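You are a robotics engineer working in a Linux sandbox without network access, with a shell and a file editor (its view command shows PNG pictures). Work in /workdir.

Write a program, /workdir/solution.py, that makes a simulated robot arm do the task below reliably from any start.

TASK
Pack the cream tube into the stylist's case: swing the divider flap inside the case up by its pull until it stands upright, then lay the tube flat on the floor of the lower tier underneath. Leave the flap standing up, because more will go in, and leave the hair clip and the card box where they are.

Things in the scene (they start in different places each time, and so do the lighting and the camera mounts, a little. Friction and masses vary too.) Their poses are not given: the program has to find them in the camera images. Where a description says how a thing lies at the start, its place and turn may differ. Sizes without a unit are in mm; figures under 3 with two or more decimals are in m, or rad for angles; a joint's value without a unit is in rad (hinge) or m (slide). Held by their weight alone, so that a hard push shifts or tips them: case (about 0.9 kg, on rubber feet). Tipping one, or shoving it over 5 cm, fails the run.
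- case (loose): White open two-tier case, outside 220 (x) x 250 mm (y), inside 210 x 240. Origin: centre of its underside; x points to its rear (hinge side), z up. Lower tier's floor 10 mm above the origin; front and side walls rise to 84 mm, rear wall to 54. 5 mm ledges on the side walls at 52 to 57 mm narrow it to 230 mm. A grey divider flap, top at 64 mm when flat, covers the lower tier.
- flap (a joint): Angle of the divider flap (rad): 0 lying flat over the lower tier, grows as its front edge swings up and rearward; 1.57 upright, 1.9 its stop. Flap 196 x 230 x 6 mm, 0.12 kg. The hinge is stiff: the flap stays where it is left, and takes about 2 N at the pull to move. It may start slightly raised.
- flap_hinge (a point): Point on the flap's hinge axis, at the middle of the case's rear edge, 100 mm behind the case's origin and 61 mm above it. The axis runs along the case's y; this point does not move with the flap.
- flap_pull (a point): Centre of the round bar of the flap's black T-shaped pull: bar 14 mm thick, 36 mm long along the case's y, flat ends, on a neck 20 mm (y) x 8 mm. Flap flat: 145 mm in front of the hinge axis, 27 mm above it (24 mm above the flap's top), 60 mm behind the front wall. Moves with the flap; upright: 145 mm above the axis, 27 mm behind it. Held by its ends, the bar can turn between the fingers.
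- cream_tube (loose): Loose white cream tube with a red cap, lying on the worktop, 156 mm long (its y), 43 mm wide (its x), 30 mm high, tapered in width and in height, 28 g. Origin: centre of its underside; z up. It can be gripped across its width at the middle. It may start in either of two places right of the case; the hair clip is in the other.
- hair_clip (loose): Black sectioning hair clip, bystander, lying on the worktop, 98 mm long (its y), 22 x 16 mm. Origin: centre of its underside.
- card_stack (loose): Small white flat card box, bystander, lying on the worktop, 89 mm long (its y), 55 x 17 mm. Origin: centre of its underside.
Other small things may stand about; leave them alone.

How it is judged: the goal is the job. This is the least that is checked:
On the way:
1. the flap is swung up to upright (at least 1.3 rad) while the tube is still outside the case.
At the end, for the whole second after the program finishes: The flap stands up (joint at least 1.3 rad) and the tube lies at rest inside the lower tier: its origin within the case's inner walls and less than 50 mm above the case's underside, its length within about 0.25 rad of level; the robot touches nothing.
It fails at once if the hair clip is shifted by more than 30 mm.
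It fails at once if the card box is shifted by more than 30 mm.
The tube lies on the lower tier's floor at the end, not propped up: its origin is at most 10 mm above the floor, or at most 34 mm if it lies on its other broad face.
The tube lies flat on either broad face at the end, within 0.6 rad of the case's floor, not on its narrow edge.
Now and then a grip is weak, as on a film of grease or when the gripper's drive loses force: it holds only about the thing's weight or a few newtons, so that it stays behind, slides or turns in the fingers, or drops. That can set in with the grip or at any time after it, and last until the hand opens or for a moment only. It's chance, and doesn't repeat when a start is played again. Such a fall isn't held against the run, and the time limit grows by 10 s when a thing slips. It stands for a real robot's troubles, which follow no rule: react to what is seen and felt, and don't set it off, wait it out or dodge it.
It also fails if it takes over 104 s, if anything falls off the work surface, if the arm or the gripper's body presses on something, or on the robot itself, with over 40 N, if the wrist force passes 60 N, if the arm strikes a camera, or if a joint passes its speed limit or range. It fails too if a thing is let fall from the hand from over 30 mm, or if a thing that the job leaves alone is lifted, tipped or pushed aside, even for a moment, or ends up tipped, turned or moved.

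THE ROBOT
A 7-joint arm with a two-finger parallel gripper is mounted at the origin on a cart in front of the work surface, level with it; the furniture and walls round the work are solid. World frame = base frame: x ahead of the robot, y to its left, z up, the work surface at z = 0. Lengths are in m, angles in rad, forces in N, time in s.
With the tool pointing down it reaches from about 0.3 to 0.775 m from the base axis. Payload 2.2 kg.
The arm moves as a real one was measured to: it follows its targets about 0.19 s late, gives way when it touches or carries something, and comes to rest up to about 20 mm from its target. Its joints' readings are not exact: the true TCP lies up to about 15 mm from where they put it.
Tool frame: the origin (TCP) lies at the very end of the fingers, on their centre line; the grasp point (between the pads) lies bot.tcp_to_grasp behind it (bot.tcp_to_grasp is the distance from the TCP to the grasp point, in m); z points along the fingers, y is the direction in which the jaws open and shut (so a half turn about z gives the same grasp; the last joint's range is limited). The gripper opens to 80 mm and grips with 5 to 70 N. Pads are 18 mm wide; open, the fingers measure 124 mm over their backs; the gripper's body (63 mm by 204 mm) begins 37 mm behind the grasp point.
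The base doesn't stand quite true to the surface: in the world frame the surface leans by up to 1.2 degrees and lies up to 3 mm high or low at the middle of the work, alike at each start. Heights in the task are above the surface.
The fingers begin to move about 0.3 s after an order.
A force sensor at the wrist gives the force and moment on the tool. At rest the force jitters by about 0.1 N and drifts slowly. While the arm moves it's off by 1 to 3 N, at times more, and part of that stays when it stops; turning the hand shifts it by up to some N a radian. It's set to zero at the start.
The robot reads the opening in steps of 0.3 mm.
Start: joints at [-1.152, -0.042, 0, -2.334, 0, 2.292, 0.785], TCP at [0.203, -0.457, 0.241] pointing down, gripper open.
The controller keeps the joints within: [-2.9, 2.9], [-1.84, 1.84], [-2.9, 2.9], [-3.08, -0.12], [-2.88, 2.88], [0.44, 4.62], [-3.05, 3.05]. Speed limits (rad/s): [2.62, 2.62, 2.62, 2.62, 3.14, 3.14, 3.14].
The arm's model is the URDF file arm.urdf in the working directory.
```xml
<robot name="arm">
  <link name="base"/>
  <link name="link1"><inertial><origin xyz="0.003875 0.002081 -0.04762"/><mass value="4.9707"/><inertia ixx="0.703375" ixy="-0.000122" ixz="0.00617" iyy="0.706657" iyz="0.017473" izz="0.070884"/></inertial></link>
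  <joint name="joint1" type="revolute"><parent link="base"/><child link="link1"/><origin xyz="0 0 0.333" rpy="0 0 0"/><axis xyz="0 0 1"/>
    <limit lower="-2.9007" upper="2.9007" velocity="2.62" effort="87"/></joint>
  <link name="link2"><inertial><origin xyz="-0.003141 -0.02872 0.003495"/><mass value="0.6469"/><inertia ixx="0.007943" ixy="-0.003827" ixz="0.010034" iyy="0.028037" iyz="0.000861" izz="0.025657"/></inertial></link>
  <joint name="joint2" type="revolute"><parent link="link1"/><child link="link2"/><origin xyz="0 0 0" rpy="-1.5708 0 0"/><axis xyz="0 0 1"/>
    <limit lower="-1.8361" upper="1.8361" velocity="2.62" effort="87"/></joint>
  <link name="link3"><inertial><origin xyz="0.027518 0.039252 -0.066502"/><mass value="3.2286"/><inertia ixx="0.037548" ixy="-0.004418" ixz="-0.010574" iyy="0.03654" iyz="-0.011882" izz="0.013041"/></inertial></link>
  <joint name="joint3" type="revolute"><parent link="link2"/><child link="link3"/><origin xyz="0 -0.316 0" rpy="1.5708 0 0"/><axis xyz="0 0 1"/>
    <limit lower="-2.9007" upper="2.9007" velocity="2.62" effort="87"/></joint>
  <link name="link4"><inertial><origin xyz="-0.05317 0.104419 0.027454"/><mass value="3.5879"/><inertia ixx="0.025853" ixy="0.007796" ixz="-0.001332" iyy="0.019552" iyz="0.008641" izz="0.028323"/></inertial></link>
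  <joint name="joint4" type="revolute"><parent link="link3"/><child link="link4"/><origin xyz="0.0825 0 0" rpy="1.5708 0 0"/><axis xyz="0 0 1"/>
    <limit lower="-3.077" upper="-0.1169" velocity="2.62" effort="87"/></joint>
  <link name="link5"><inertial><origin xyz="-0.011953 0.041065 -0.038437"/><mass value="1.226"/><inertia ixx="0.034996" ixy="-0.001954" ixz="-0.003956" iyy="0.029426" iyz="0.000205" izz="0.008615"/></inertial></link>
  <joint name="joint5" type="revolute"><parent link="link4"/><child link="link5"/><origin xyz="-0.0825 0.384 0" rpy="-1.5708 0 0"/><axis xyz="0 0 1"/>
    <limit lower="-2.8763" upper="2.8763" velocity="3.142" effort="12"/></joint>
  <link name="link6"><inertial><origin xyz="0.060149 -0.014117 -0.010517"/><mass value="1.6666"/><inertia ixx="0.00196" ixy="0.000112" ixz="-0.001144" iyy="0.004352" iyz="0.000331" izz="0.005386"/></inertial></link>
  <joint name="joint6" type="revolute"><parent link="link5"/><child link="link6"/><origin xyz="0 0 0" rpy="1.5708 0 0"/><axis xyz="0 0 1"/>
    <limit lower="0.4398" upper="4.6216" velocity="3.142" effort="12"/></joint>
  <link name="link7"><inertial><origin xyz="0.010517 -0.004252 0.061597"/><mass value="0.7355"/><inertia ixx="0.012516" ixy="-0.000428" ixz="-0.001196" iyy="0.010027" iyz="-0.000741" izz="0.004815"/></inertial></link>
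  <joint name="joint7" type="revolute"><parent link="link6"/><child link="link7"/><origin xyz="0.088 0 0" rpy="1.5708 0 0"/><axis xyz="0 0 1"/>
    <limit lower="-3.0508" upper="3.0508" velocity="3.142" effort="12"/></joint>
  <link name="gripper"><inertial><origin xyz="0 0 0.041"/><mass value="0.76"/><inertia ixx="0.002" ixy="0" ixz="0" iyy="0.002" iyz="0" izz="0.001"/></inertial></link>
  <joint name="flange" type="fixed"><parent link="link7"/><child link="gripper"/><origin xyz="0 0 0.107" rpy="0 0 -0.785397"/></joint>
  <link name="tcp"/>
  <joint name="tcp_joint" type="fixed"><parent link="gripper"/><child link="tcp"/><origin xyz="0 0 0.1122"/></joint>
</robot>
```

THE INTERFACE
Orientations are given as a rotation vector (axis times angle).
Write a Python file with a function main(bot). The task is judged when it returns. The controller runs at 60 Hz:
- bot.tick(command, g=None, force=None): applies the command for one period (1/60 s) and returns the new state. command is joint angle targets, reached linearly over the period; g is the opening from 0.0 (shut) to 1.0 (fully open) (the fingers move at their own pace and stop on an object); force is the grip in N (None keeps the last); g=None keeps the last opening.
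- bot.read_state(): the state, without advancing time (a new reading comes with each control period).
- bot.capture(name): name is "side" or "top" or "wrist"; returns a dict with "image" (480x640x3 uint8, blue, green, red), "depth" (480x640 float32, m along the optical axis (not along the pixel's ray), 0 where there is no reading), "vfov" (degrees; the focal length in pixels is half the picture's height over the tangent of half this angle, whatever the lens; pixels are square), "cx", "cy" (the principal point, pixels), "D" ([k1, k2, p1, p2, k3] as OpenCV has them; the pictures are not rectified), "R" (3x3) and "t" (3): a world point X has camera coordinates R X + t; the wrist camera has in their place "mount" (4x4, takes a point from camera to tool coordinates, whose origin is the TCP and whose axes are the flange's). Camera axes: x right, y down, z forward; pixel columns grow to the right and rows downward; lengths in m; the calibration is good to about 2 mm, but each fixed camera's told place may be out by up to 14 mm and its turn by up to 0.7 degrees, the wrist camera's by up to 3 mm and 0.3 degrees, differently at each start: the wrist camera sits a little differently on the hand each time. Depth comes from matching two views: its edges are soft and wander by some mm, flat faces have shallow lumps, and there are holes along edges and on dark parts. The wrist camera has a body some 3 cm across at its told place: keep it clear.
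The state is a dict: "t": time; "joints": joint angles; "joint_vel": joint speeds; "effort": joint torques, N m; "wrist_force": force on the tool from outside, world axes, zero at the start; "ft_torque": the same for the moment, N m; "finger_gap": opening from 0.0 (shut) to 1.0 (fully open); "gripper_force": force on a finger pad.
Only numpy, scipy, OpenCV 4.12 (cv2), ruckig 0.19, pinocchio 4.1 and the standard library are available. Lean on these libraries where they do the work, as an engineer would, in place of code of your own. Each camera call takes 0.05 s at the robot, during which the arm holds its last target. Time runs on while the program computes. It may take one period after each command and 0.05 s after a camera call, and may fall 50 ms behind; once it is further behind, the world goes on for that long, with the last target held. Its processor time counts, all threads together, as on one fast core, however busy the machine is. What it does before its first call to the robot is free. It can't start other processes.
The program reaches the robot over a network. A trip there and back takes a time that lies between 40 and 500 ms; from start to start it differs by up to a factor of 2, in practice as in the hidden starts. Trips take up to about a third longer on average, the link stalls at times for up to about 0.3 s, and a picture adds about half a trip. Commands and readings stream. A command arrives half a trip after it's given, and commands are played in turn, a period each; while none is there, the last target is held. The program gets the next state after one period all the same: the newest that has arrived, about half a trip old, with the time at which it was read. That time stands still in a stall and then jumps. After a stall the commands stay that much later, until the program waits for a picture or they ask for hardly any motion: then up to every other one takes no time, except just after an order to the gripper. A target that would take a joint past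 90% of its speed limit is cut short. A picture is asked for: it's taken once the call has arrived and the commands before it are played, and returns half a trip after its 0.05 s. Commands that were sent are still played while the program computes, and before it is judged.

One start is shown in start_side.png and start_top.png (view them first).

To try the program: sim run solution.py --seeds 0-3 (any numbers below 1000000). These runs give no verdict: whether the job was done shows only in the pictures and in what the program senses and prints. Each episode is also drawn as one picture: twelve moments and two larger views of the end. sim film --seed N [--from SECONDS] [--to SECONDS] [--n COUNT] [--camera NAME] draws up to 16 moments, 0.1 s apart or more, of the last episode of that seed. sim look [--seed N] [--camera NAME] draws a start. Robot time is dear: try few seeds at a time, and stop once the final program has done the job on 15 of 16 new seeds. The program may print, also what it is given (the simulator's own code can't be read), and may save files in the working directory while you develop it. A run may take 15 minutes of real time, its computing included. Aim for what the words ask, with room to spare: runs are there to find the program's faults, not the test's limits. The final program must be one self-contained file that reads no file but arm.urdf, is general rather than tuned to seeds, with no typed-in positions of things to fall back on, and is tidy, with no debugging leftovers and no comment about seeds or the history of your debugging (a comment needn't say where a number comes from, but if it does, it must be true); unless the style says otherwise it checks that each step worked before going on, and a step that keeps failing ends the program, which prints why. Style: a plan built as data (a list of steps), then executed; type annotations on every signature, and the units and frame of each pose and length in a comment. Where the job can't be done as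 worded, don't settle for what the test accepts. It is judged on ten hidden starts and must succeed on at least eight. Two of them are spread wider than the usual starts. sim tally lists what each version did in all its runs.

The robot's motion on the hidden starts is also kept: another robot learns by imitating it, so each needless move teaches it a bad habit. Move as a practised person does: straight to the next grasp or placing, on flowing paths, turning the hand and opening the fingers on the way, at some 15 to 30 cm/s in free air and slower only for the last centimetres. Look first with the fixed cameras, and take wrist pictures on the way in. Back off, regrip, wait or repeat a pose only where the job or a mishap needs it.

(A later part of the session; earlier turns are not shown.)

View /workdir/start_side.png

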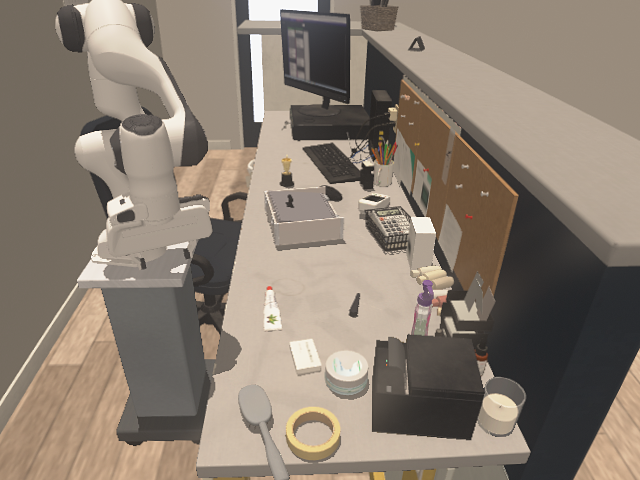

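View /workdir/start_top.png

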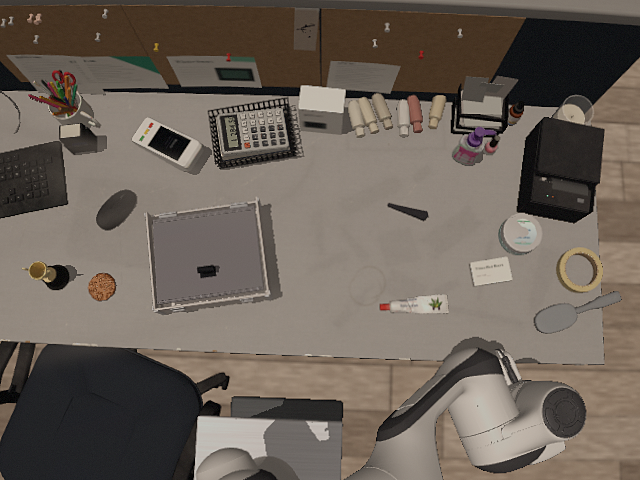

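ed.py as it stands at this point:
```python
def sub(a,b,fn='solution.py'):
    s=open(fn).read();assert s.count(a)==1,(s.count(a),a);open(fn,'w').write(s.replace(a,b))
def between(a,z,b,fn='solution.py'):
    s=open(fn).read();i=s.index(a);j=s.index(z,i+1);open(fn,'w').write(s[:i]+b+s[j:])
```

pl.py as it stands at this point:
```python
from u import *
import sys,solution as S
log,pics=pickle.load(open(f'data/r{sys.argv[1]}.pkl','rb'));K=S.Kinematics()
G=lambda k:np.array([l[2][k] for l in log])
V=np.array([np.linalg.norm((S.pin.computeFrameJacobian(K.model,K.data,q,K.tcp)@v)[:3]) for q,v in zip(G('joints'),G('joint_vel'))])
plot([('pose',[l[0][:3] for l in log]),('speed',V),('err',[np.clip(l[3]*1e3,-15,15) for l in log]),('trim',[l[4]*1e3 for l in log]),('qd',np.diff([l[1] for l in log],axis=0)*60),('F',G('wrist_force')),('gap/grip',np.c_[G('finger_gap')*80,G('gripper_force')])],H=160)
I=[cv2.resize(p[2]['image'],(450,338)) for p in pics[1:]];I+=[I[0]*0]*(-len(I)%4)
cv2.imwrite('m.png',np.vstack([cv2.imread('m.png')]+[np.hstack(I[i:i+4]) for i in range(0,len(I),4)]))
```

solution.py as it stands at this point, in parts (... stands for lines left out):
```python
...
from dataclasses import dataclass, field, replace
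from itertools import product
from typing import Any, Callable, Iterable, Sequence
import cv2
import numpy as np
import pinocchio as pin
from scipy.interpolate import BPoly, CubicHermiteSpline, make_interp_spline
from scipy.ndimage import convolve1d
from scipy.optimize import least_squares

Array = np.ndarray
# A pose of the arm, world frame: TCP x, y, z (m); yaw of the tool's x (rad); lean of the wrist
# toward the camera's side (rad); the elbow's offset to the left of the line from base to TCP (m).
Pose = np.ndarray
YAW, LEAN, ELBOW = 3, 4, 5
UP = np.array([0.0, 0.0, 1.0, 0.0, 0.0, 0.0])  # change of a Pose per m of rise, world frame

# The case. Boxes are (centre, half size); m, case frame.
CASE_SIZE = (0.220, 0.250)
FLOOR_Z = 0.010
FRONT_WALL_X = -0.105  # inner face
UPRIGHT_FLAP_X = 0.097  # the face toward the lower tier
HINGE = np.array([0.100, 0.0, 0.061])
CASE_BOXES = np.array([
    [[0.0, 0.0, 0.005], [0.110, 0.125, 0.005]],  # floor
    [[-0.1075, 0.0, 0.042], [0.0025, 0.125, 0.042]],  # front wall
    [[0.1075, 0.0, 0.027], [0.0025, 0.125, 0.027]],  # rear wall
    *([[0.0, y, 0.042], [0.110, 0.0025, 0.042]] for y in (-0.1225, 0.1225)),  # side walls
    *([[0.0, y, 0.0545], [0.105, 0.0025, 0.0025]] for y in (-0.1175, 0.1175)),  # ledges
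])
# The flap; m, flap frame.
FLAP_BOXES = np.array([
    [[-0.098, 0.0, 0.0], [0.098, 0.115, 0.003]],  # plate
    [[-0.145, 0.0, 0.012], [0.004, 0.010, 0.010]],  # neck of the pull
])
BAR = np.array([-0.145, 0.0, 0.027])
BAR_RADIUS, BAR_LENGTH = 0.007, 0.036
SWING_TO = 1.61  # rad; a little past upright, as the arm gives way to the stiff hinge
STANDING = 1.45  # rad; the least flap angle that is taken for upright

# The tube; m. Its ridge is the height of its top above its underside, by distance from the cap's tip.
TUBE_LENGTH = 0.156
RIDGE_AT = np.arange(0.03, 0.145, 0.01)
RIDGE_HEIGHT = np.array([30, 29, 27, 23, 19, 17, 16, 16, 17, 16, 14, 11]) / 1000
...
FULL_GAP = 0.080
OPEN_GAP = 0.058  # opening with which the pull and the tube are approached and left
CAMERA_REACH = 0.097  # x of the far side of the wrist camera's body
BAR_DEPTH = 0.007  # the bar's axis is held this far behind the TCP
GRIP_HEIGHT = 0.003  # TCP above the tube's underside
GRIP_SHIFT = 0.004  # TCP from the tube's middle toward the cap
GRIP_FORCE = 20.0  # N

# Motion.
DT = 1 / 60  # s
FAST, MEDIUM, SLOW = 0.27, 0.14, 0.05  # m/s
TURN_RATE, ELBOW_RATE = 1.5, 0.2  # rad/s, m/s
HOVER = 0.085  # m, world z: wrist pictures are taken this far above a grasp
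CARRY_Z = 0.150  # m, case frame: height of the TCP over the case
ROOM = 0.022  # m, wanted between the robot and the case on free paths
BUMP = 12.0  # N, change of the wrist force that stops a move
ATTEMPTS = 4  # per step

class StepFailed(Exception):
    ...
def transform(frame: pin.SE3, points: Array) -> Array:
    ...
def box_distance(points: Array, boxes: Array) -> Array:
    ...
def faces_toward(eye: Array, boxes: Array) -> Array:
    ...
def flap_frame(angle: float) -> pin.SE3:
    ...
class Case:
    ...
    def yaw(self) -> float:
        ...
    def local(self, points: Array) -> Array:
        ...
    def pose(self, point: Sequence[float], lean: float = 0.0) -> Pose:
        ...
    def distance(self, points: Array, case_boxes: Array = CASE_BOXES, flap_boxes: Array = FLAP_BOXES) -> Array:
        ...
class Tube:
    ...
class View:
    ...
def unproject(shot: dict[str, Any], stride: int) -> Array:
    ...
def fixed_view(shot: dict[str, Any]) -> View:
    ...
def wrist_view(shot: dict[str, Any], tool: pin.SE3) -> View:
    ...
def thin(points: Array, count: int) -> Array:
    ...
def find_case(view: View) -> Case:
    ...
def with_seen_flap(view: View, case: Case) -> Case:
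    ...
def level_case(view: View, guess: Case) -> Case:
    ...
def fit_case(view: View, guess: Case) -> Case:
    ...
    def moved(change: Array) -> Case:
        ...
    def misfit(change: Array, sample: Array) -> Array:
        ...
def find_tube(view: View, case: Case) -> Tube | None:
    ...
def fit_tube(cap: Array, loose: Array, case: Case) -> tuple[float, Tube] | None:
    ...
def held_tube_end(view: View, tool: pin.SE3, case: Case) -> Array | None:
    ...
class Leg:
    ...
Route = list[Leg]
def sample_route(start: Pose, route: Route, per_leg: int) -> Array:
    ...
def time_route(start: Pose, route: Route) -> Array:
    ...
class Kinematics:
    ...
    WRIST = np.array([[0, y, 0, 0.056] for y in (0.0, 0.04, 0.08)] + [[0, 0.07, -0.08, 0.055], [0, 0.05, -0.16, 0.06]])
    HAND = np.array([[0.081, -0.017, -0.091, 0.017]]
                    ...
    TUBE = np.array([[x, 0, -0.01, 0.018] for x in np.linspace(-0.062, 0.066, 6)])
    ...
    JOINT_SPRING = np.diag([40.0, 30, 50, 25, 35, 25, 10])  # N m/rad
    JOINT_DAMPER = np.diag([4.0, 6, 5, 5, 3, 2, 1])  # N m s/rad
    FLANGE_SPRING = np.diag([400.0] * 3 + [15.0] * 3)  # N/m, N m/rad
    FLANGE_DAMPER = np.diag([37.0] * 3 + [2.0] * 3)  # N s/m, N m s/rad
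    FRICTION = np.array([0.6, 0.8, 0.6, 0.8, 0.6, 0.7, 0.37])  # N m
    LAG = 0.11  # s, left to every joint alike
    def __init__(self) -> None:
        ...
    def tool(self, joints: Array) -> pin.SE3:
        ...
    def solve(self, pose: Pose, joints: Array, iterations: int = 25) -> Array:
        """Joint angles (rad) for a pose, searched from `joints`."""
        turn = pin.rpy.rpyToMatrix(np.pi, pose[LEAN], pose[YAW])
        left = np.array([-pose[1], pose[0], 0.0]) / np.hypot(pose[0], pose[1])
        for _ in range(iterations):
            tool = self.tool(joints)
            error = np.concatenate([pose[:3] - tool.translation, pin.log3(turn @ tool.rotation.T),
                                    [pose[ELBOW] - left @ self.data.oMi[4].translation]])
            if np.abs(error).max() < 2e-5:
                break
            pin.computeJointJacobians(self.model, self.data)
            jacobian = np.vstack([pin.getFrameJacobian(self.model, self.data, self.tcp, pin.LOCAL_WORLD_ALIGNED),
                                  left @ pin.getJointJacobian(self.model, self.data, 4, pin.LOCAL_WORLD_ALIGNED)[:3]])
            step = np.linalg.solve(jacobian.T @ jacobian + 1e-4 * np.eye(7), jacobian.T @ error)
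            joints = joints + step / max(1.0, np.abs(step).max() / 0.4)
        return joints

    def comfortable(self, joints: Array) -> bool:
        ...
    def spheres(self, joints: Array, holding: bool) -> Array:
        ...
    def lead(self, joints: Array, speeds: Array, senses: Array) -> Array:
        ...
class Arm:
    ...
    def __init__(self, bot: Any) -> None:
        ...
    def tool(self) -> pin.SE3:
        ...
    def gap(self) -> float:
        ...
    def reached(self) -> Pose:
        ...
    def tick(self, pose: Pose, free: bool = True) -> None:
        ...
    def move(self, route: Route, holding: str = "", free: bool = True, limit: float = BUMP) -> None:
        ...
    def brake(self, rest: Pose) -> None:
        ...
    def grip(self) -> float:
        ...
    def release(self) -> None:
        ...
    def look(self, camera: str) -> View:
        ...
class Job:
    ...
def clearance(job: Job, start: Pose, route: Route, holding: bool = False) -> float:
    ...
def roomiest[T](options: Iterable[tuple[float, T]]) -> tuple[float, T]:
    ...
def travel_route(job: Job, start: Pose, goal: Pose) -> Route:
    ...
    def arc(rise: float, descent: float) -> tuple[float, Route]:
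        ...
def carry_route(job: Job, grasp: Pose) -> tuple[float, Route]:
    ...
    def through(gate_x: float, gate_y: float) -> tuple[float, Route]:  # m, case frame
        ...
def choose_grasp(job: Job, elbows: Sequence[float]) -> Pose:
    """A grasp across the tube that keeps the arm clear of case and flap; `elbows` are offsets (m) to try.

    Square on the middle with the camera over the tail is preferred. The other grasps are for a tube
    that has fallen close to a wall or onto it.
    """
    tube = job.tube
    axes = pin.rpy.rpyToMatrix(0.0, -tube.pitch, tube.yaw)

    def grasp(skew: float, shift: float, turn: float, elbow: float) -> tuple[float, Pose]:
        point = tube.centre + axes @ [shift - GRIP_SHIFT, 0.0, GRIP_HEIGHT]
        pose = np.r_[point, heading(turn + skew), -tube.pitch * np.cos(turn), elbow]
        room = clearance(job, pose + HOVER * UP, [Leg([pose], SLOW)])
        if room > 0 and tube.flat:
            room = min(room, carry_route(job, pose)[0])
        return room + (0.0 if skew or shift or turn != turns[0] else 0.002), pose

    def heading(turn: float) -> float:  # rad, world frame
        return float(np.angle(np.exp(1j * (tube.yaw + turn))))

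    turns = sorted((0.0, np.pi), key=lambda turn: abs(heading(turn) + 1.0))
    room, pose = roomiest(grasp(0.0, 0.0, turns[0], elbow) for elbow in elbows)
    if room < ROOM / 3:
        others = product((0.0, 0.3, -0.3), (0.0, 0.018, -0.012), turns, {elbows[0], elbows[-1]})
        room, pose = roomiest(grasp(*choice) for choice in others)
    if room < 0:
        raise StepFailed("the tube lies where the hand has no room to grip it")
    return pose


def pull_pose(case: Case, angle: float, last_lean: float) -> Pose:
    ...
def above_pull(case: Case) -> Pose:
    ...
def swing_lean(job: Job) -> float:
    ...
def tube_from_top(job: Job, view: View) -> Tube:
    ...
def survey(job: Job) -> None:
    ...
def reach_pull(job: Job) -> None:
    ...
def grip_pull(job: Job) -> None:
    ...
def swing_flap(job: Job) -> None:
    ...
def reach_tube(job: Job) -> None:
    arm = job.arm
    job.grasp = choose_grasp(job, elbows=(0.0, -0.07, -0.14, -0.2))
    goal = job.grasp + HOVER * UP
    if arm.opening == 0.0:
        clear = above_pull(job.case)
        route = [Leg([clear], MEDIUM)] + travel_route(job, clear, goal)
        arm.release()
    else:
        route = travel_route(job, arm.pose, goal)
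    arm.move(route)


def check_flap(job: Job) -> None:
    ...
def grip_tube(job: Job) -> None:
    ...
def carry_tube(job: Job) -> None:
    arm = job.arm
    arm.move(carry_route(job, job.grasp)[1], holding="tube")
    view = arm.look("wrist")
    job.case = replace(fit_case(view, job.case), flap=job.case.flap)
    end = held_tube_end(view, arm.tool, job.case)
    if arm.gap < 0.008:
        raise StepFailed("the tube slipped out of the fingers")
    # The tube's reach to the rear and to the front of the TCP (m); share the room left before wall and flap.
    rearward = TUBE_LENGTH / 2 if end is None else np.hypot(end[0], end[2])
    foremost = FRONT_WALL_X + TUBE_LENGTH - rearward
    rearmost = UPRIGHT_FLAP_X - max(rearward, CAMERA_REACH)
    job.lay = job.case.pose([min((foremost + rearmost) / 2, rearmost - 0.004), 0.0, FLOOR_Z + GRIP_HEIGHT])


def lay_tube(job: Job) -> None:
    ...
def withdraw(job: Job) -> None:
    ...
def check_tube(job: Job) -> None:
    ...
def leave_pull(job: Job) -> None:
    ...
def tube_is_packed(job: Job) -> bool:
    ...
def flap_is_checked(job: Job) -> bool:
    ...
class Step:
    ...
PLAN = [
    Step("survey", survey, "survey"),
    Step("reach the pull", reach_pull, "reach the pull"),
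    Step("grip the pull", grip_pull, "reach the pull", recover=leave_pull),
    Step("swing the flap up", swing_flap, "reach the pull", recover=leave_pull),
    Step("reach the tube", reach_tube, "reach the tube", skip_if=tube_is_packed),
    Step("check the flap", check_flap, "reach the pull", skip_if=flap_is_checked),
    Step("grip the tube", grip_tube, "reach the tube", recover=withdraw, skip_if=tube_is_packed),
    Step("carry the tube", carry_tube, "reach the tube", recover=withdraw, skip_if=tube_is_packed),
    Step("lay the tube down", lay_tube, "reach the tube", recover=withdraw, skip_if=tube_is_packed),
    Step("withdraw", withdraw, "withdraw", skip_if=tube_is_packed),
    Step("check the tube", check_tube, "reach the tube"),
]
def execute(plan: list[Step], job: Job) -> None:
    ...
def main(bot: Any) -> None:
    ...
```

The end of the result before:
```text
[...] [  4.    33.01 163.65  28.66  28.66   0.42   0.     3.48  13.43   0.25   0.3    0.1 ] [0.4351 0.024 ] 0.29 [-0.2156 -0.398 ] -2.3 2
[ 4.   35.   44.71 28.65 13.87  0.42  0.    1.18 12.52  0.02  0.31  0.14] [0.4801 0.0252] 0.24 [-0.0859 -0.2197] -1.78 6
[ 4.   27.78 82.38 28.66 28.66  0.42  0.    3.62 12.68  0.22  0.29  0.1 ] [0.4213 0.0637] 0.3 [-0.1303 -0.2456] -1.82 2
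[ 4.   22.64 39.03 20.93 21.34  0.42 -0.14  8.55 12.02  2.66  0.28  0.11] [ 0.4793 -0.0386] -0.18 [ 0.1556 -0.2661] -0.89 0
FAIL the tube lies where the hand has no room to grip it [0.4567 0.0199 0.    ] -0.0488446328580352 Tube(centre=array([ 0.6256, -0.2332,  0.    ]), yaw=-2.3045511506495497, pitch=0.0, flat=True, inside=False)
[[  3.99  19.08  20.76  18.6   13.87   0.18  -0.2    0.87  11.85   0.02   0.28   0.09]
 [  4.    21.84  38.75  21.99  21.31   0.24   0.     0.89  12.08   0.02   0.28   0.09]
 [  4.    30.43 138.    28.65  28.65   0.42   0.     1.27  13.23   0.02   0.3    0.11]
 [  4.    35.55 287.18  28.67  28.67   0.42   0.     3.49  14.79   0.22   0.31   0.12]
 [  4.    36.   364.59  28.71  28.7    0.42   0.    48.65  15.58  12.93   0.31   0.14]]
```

```bash
cd /workdir; python3 - <<'E'
from ed import *
sub("the elbow's offset to the left of the line from base to TCP (m).","swing of the elbow to the left, as joint 1 less the TCP's bearing (rad).")
sub("TURN_RATE, ELBOW_RATE = 1.5, 0.2  # rad/s, m/s","TURN_RATE, ELBOW_RATE = 1.5, 0.7  # rad/s")
sub("        left = np.array([-pose[1], pose[0], 0.0]) / np.hypot(pose[0], pose[1])\n","        first = np.arctan2(pose[1], pose[0]) + pose[ELBOW]\n")
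sub("""pin.log3(turn @ tool.rotation.T),
                                    [pose[ELBOW] - left @ self.data.oMi[4].translation]])""","pin.log3(turn @ tool.rotation.T), [first - joints[0]]])")
sub("left @ pin.getJointJacobian(self.model, self.data, 4, pin.LOCAL_WORLD_ALIGNED)[:3]])","np.eye(7)[0]])")
sub("(0.0, -0.07, -0.14, -0.2)","(0.0, -0.3, -0.6, -0.9)")
sub("are offsets (m) to try","are swings (rad) to try")
E
OMP_NUM_THREADS=1 OPENBLAS_NUM_THREADS=1 python3 t2.py; cat solution.py dbg_tail.py > dbg.py; sim run dbg.py --seeds 0
```

```text
[ 4.   25.7  61.43 20.88 13.96  0.42  0.    1.24 12.48  0.02  0.31  0.12] [0.5203 0.0847] 0.03 [ 0.0154 -0.2253] -1.64 3
FAIL the tube lies where the hand has no room to grip it [ 0.5103 -0.0054  0.    ] 0.18458885109972248 Tube(centre=array([ 0.6661, -0.2035,  0.    ]), yaw=-2.0864129027834513, pitch=0.0, flat=True, inside=False)
FAIL the tube lies where the hand has no room to grip it [ 0.4268 -0.0462  0.    ] 0.0014721829522884036 Tube(centre=array([ 0.6467, -0.3002,  0.    ]), yaw=-2.3640330203417794, pitch=0.0, flat=True, inside=False)
[ 4.   35.   44.71 28.65 13.87  0.42  0.    1.18 12.52  0.02  0.31  0.12] [0.4801 0.0252] 0.24 [-0.0859 -0.2197] -1.78 6
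[[  3.99  19.07  20.76  18.6   13.87   0.18  -0.9    0.85  11.85   0.02   0.28   0.08]
 [  3.99  22.12  31.97  21.99  21.31   0.24   0.     0.88  12.08   0.02   0.28   0.09]
 [  4.    30.43 138.    28.65  28.65   0.42   0.     1.22  13.23   0.02   0.3    0.1 ]
 [  4.    35.55 287.18  28.67  28.67   0.42   0.     1.45  14.79   0.03   0.31   0.11]
 [  4.    36.   364.59  28.71  28.7    0.42   0.     1.84  15.58   0.03   0.31   0.12]]
seed 0: ran (23.23 s, 0.42 s of it while the program computed)
  peaks (forces smoothed over 0.04 s; joint_speed as a share of its limit): {'wrist_N': 5.97, 'joint_speed': 0.47}
  printed:
      0.2 survey             F 0.0 gap 79.9 err[0. 0. 0.] case[0.5404 0.0372 0.0042] 0.056 flap 0.06
      3.6 reach the pull     F 2.2 gap 58.0 err[-0.2 -0.7  1.6] case[0.54   0.0309 0.0065] 0.062 flap 0.07
      5.9 grip the pull      F 3.7 gap 35.6 err[-1.3 -1.5  0.1] case[0.54   0.0309 0.0065] 0.062 flap 0.07
      8.0 swing the flap up  F 5.1 gap 35.6 err[-0.1  1.   2.9] case[0.54   0.0309 0.0065] 0.062 flap 1.61
     11.6 reach the tube     F 3.9 gap 58.0 err[ 6.   1.4 -0.9] case[0.54   0.0309 0.0065] 0.062 flap 1.61
     12.0 check the flap     F 0.0 gap 58.0 err[ 6.   1.4 -0.9] case[0.5403 0.0314 0.0067] 0.053 flap 1.54
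     14.9 grip the tube      F 1.6 gap 31.7 err[-1.4 -0.6 -2.7] case[0.5403 0.0314 0.0067] 0.053 flap 1.54 tube[ 0.0153 -0.378   0.0001] -1.86 0.00 el0.00
     17.8 carry the tube     F 2.2 gap 31.7 err[-2.   1.  -0.3] case[0.5401 0.032  0.007 ] 0.080 flap 1.54
     19.5 lay the tube down  F 1.8 gap 31.7 err[ 0.7  2.5 -0.2] case[0.5401 0.032  0.007 ] 0.080 flap 1.54
     21.8 withdraw           F13.0 gap 58.0 err[-4.7 -0.3 -0.9] case[0.5401 0.032  0.007 ] 0.080 flap 1.54 tube[-0.0074 -0.0058  0.0094] -0.01 0.00 el0.00
     21.8 check the tube     F 0.0 gap 58.0 err[-4.7 -0.3 -0.9] case[0.5401 0.032  0.007 ] 0.080 flap 1.54
    Done: the flap stands at 1.54 rad and the tube lies flat in the lower tier.
    log 63826
seed 0 drawn, picture: /workdir/pics/film_14_0.png
1 run
```

```bash
cd /workdir; python3 pl.py 63826
```

View /workdir/m.png

View /workdir/pics/film_14_0.png

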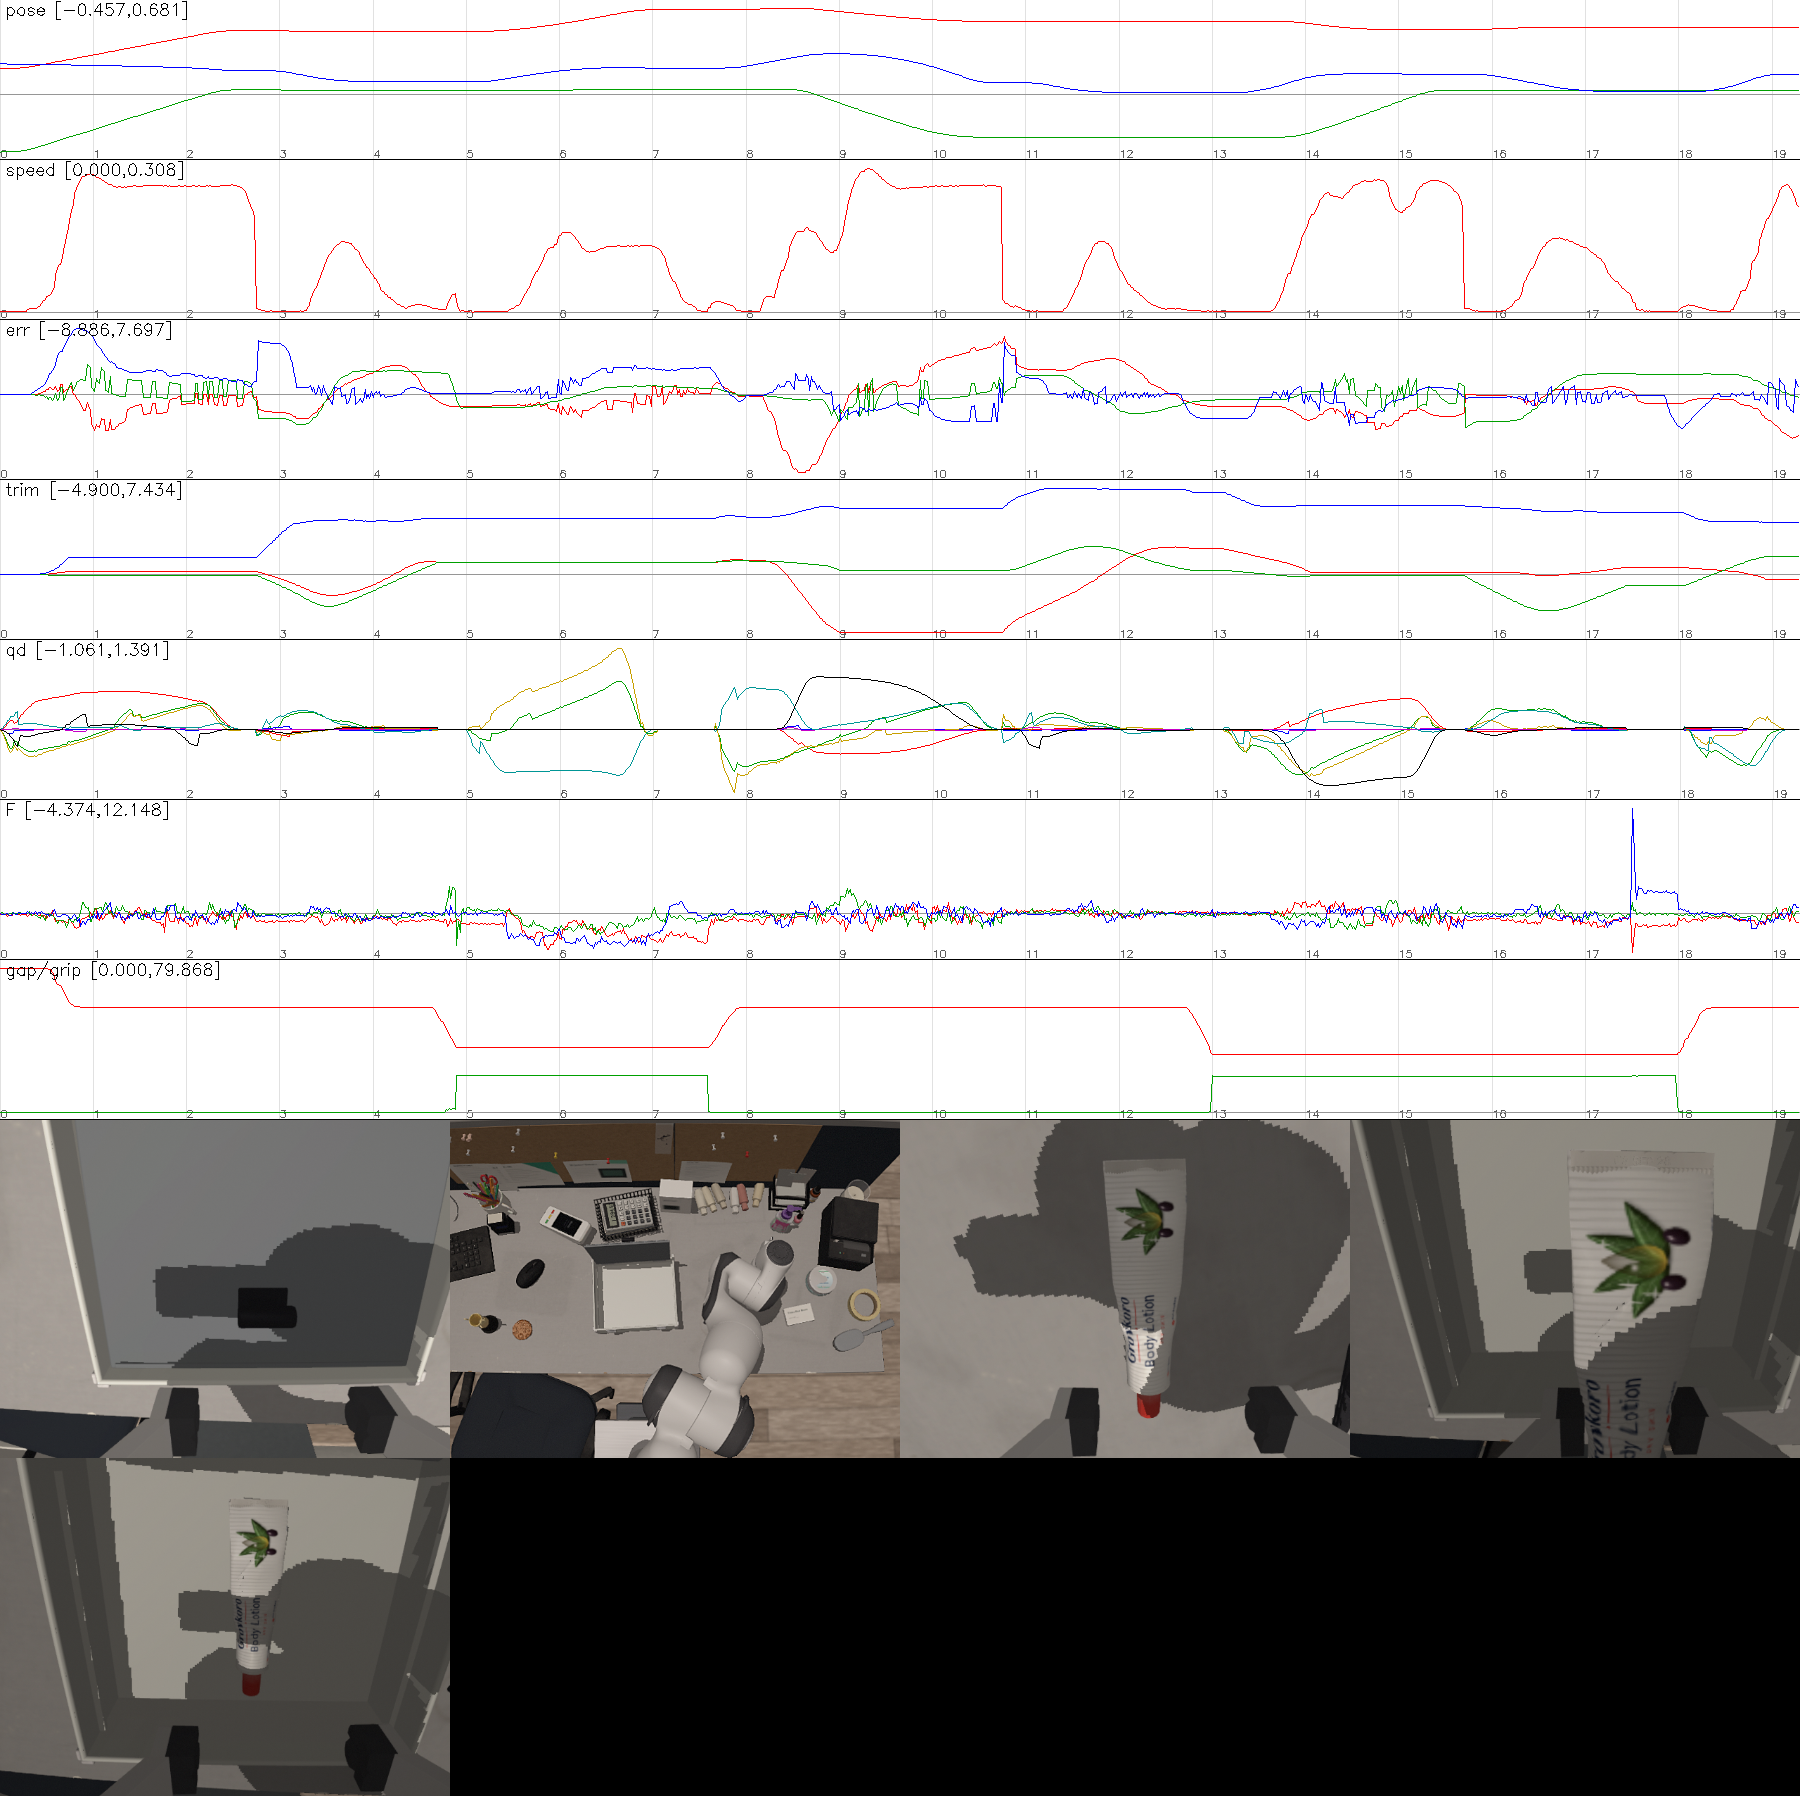

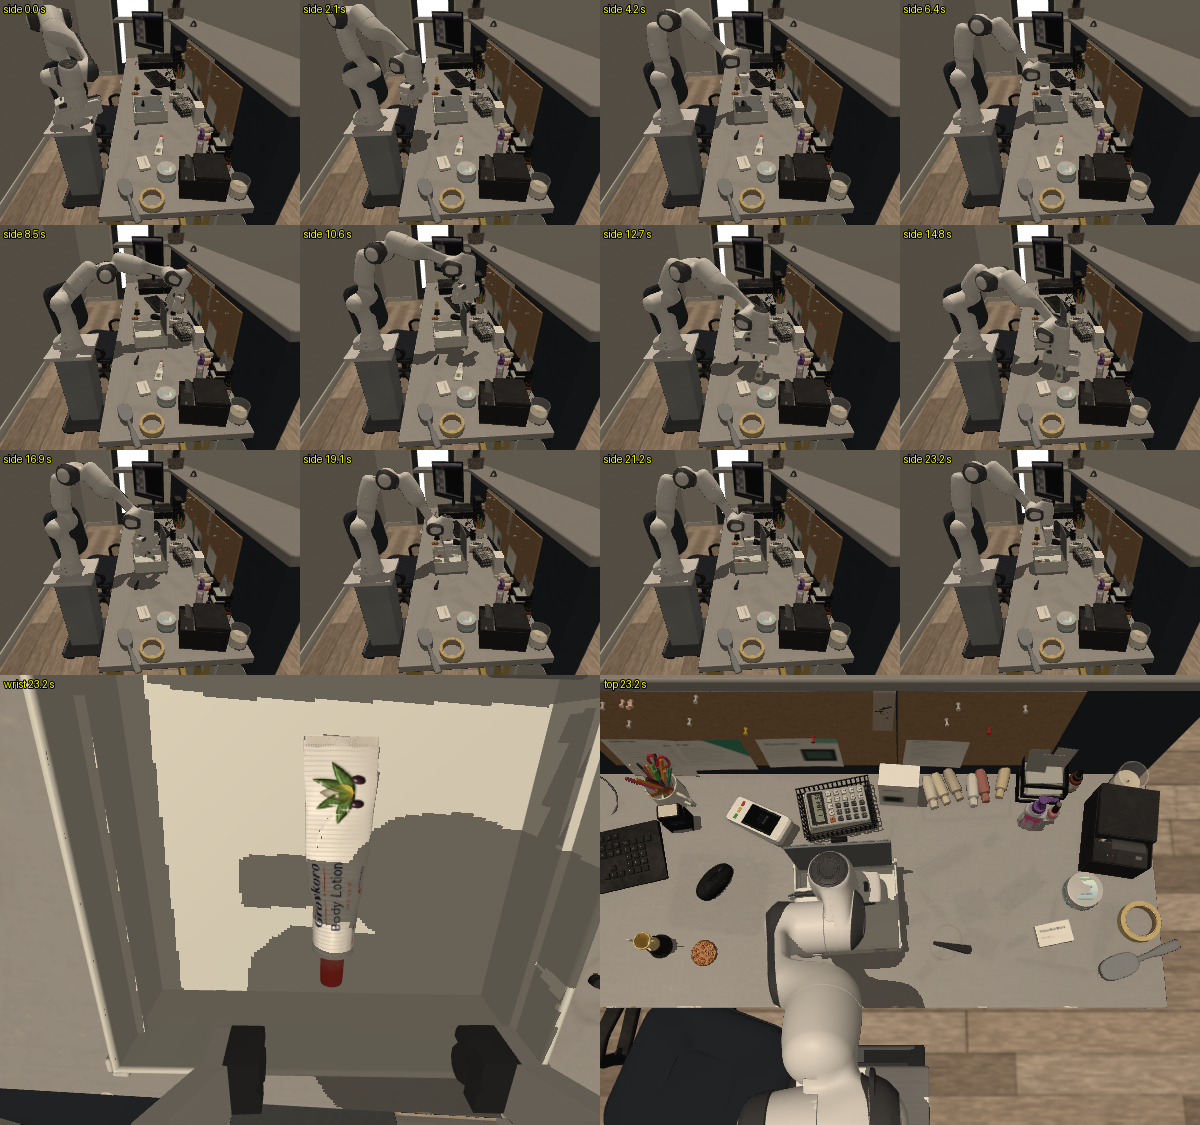

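```bash
cd /workdir; python3 - <<'E'
from ed import *
sub("SWING_TO = 1.61","SWING_TO = 1.63")
sub("0.27, 0.14, 0.05","0.27, 0.15, 0.045")
sub("turns, {elbows[0], elbows[-1]})","turns, elbows)")
sub("FLOOR_Z + GRIP_HEIGHT])","FLOOR_Z + GRIP_HEIGHT + 0.001])")
E
sed -n '1,/^rng/p' t2.py > t3.py; cat >> t3.py <<'E'
for cp,cy,tp,ty in (((.5103,-.0054),.185,(.6661,-.2035),-2.086),((.4268,-.0462),0,(.6467,-.3),-2.364)):
    b=Fake();a=b.arm=S.Arm(b);j=S.Job(a,a.pose);j.case=S.Case(pin.SE3(pin.rpy.rpyToMatrix(0,0,cy),np.r_[cp,0]),1.6)
    for e in (0,-.3,-.6,-.9,-1.2,-1.5):
        p=np.r_[tp,.003,ty,0,e];q=a.kinematics.solve(p,a.joints);sp=a.kinematics.spheres(q,False)
        print(e,q.round(2),(j.case.distance(sp[:,:3])-sp[:,3]).min().round(3),S.carry_route(j,p)[0])
E
python3 t3.py; cat solution.py dbg_tail.py > dbg.py; sim run dbg.py --seeds 189,125,120,192
```

```text
0 [-0.3   0.9   0.   -1.54 -0.    2.45  2.57] -0.03 -0.007606101785675487
-0.3 [-0.6   0.95  0.35 -1.53 -0.43  2.4   2.81] -0.004 0.007860998172797458
-0.6 [-0.9   1.12  0.76 -1.49 -0.91  2.23  3.03] 0.02 0.02216528065978757
-0.9 [-1.2   1.84  1.58 -1.47 -1.84  1.59  3.14] 0.02 -inf
-1.2 [-1.49  1.57  1.33 -1.57 -1.56  1.75  3.41] 0.125 -inf
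-1.5 [-1.78  1.59  1.34 -1.76 -1.57  1.69  3.62] 0.151 -inf
0 [-0.43  0.95  0.   -1.45 -0.    2.4   2.72] -0.024 0.021687029104153106
-0.3 [-0.73  1.    0.38 -1.44 -0.45  2.35  2.95] -0.007 0.012962330472077975
-0.6 [-1.03  1.19  0.82 -1.39 -0.96  2.16  3.17] 0.008 -inf
-0.9 [-1.33  1.95  1.71 -1.38 -1.96  1.49  3.27] 0.046 -inf
-1.2 [-1.63  1.6   1.34 -1.52 -1.58  1.72  3.55] 0.164 -inf
-1.5 [-1.91  1.59  1.34 -1.71 -1.56  1.68  3.77] 0.206 -inf
seed 189: ran (24.65 s, 0.57 s of it while the program computed)
  peaks (forces smoothed over 0.04 s; joint_speed as a share of its limit): {'wrist_N': 5.18, 'joint_speed': 0.54}
  printed:
      0.2 survey             F 0.0 gap 79.9 err[0. 0. 0.] case[0.4777 0.0941 0.0003] -0.072 flap 0.19
      3.7 reach the pull     F 2.1 gap 58.0 err[ 0.3 -0.2  1. ] case[0.4787 0.0811 0.0096] -0.073 flap 0.19
      5.9 grip the pull      F 2.9 gap 35.6 err[-1.8 -0.7  0. ] case[0.4787 0.0811 0.0096] -0.073 flap 0.19
      7.8 swing the flap up  F 6.3 gap 35.6 err[ 1.3 -0.5  6. ] case[0.4787 0.0811 0.0096] -0.073 flap 1.63
     11.5 reach the tube     F 3.3 gap 58.0 err[ 1.6  0.  -2. ] case[0.4787 0.0811 0.0096] -0.073 flap 1.63
     11.9 check the flap     F 0.0 gap 58.0 err[ 1.6  0.  -2. ] case[0.4929 0.0822 0.0101] -0.055 flap 1.47
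     16.6 grip the tube      F 1.3 gap 33.2 err[-0.7  0.7 -1.7] case[0.4929 0.0822 0.0101] -0.055 flap 1.47 tube[ 0.1074 -0.2207 -0.0082] -0.82 0.00 el-0.60
     19.3 carry the tube     F 2.7 gap 33.2 err[ 1.5 -1.2 -1.9] case[0.4921 0.0797 0.0089] -0.066 flap 1.47
     21.0 lay the tube down  F 1.7 gap 33.2 err[ 0.4  1.5 -0. ] case[0.4921 0.0797 0.0089] -0.066 flap 1.47
     23.2 withdraw           F 3.5 gap 58.0 err[-3.6 -0.9  0.8] case[0.4921 0.0797 0.0089] -0.066 flap 1.47 tube[-0.0126 -0.0048  0.01  ] 0.00 0.00 el0.00
     23.2 check the tube     F 0.0 gap 58.0 err[-3.6 -0.9  0.8] case[0.4921 0.0797 0.0089] -0.066 flap 1.47
    Done: the flap stands at 1.47 rad and the tube lies flat in the lower tier.
    log 93939
seed 125: ran (23.96 s, 0.37 s of it while the program computed)
  peaks (forces smoothed over 0.04 s; joint_speed as a share of its limit): {'wrist_N': 9.34, 'joint_speed': 0.42}
  printed:
      0.3 survey             F 0.0 gap 79.9 err[0. 0. 0.] case[0.4586 0.0602 0.016 ] -0.190 flap 0.02
      3.7 reach the pull     F 2.3 gap 58.0 err[-0.5  0.   1.5] case[0.4779 0.0572 0.0065] -0.193 flap 0.02
      6.2 grip the pull      F 6.4 gap 35.6 err[-1.   0.9  0.8] case[0.4779 0.0572 0.0065] -0.193 flap 0.02
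      8.2 swing the flap up  F 5.8 gap 35.6 err[0.  2.3 4.9] case[0.4779 0.0572 0.0065] -0.193 flap 1.63
     11.5 reach the tube     F 5.3 gap 58.0 err[ 5.7  0.7 -2.1] case[0.4779 0.0572 0.0065] -0.193 flap 1.63
     12.0 check the flap     F 0.0 gap 58.0 err[ 5.7  0.7 -2.1] case[0.4789 0.0569 0.0063] -0.178 flap 1.54
     15.2 grip the tube      F 1.6 gap 32.3 err[-0.5  1.1 -3.4] case[0.4789 0.0569 0.0063] -0.178 flap 1.54 tube[ 0.1583 -0.2307 -0.0017] -1.39 0.00 el-0.60
     18.3 carry the tube     F 2.3 gap 31.4 err[ 0.2 -0.  -2.8] case[0.4813 0.0563 0.0061] -0.172 flap 1.54
     20.0 lay the tube down  F 1.6 gap 31.4 err[ 1.3  1.3 -0.2] case[0.4813 0.0563 0.0061] -0.172 flap 1.54
     22.4 withdraw           F17.8 gap 58.0 err[-5.4  0.4 -1.7] case[0.4813 0.0563 0.0061] -0.172 flap 1.54 tube[-0.0068 -0.0044  0.011 ] 0.02 0.00 el0.00
     22.4 check the tube     F 0.0 gap 58.0 err[-5.4  0.4 -1.7] case[0.4813 0.0563 0.0061] -0.172 flap 1.54
    Done: the flap stands at 1.54 rad and the tube lies flat in the lower tier.
    log 2002
seed 120: ran (14.82 s, 0.92 s of it while the program computed)
  peaks (forces smoothed over 0.04 s; joint_speed as a share of its limit): {'wrist_N': 4.23, 'joint_speed': 0.45}
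  printed:
      0.2 survey             F 0.0 gap 79.9 err[0. 0. 0.] case[ 0.4815  0.0002 -0.0014] 0.103 flap 0.14
      3.3 reach the pull     F 1.7 gap 58.0 err[-0.2 -0.9  1.3] case[0.4913 0.0105 0.0047] 0.109 flap 0.14
      5.6 grip the pull      F 2.7 gap 35.6 err[-0.2 -0.2  0.5] case[0.4913 0.0105 0.0047] 0.109 flap 0.14
      7.5 swing the flap up  F 5.5 gap 35.6 err[1.  1.9 3.6] case[0.4913 0.0105 0.0047] 0.109 flap 1.63
     10.7 reach the tube     F 3.0 gap 58.0 err[7.5 1.  0.7] case[0.4913 0.0105 0.0047] 0.109 flap 1.63
     11.0 check the flap     F 0.0 gap 58.0 err[7.5 1.  0.7] case[0.4929 0.013  0.0047] 0.125 flap 1.56
     11.6 grip the tube      F 0.5 gap 58.0 err[3.4 0.1 3.7] case[0.4929 0.013  0.0047] 0.125 flap 1.56 tube[ 0.1691 -0.2321 -0.0086] -1.63 0.00 el-0.60
    11.6 s: 'grip the tube' failed: the tube lies where the hand has no room to grip it
     12.9 recover            F 1.8 gap 58.0 err[1.  1.5 1.1] case[0.4929 0.013  0.0047] 0.125 flap 1.56 tube[ 0.1708 -0.2297 -0.0087] -1.65 0.00 el-0.60
     12.9 reach the tube     F 0.0 gap 58.0 err[1.  1.5 1.1] case[0.4929 0.013  0.0047] 0.125 flap 1.56
    12.9 s: 'reach the tube' failed: the tube lies where the hand has no room to grip it
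     12.9 reach the tube     F 0.0 gap 58.0 err[1.  1.5 1.1] case[0.4929 0.013  0.0047] 0.125 flap 1.56
    12.9 s: 'reach the tube' failed: the tube lies where the hand has no room to grip it
     12.9 reach the tube     F 0.0 gap 58.0 err[1.  1.5 1.1] case[0.4929 0.013  0.0047] 0.125 flap 1.56
    12.9 s: 'reach the tube' failed: the tube lies where the hand has no room to grip it
     12.9 reach the tube     F 0.0 gap 58.0 err[1.  1.5 1.1] case[0.4929 0.013  0.0047] 0.125 flap 1.56
    Gave up: 'reach the tube' failed 4 times: the tube lies where the hand has no room to grip it
    log 97058
seed 192: ran (23.12 s, 0.41 s of it while the program computed)
  peaks (forces smoothed over 0.04 s; joint_speed as a share of its limit): {'wrist_N': 4.53, 'joint_speed': 0.45}
  printed:
      0.3 survey             F 0.0 gap 79.9 err[0. 0. 0.] case[0.581  0.0148 0.0041] 0.191 flap 0.03
      3.6 reach the pull     F 2.9 gap 58.0 err[0.6 0.8 0.8] case[0.5966 0.0085 0.0067] 0.204 flap 0.04
      6.0 grip the pull      F 4.3 gap 35.6 err[-0.2 -2.1  0.5] case[0.5966 0.0085 0.0067] 0.204 flap 0.04
      8.0 swing the flap up  F 5.2 gap 35.6 err[0.9 0.8 2.4] case[0.5966 0.0085 0.0067] 0.204 flap 1.63
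     11.7 reach the tube     F 2.9 gap 58.0 err[ 3.8  1.8 -1.8] case[0.5966 0.0085 0.0067] 0.204 flap 1.63
     12.1 check the flap     F 0.0 gap 58.0 err[ 3.8  1.8 -1.8] case[0.5993 0.0069 0.0068] 0.226 flap 1.56
     15.0 grip the tube      F 1.3 gap 32.0 err[-1.4 -1.1 -4.1] case[0.5993 0.0069 0.0068] 0.226 flap 1.56 tube[-0.1809 -0.268  -0.0001] -1.67 0.00 el0.00
     17.7 carry the tube     F 2.1 gap 32.0 err[-0.2  0.5 -1.1] case[0.5965 0.0083 0.0069] 0.219 flap 1.56
     19.4 lay the tube down  F 1.3 gap 32.0 err[ 0.8  2.  -0.4] case[0.5965 0.0083 0.0069] 0.219 flap 1.56
     21.6 withdraw           F11.4 gap 58.0 err[-5.1 -0.2 -0.1] case[0.5965 0.0083 0.0069] 0.219 flap 1.56 tube[-0.007  -0.0049  0.0087] -0.00 0.00 el0.00
     21.6 check the tube     F 0.0 gap 58.0 err[-5.1 -0.2 -0.1] case[0.5965 0.0083 0.0069] 0.219 flap 1.56
    Done: the flap stands at 1.56 rad and the tube lies flat in the lower tier.
    log 59461
seed 120 drawn, picture: /workdir/pics/film_18_120.png
seed 125 drawn, picture: /workdir/pics/film_18_125.png
seed 189 drawn, picture: /workdir/pics/film_18_189.png
seed 192 drawn, picture: /workdir/pics/film_18_192.png
4 run
```

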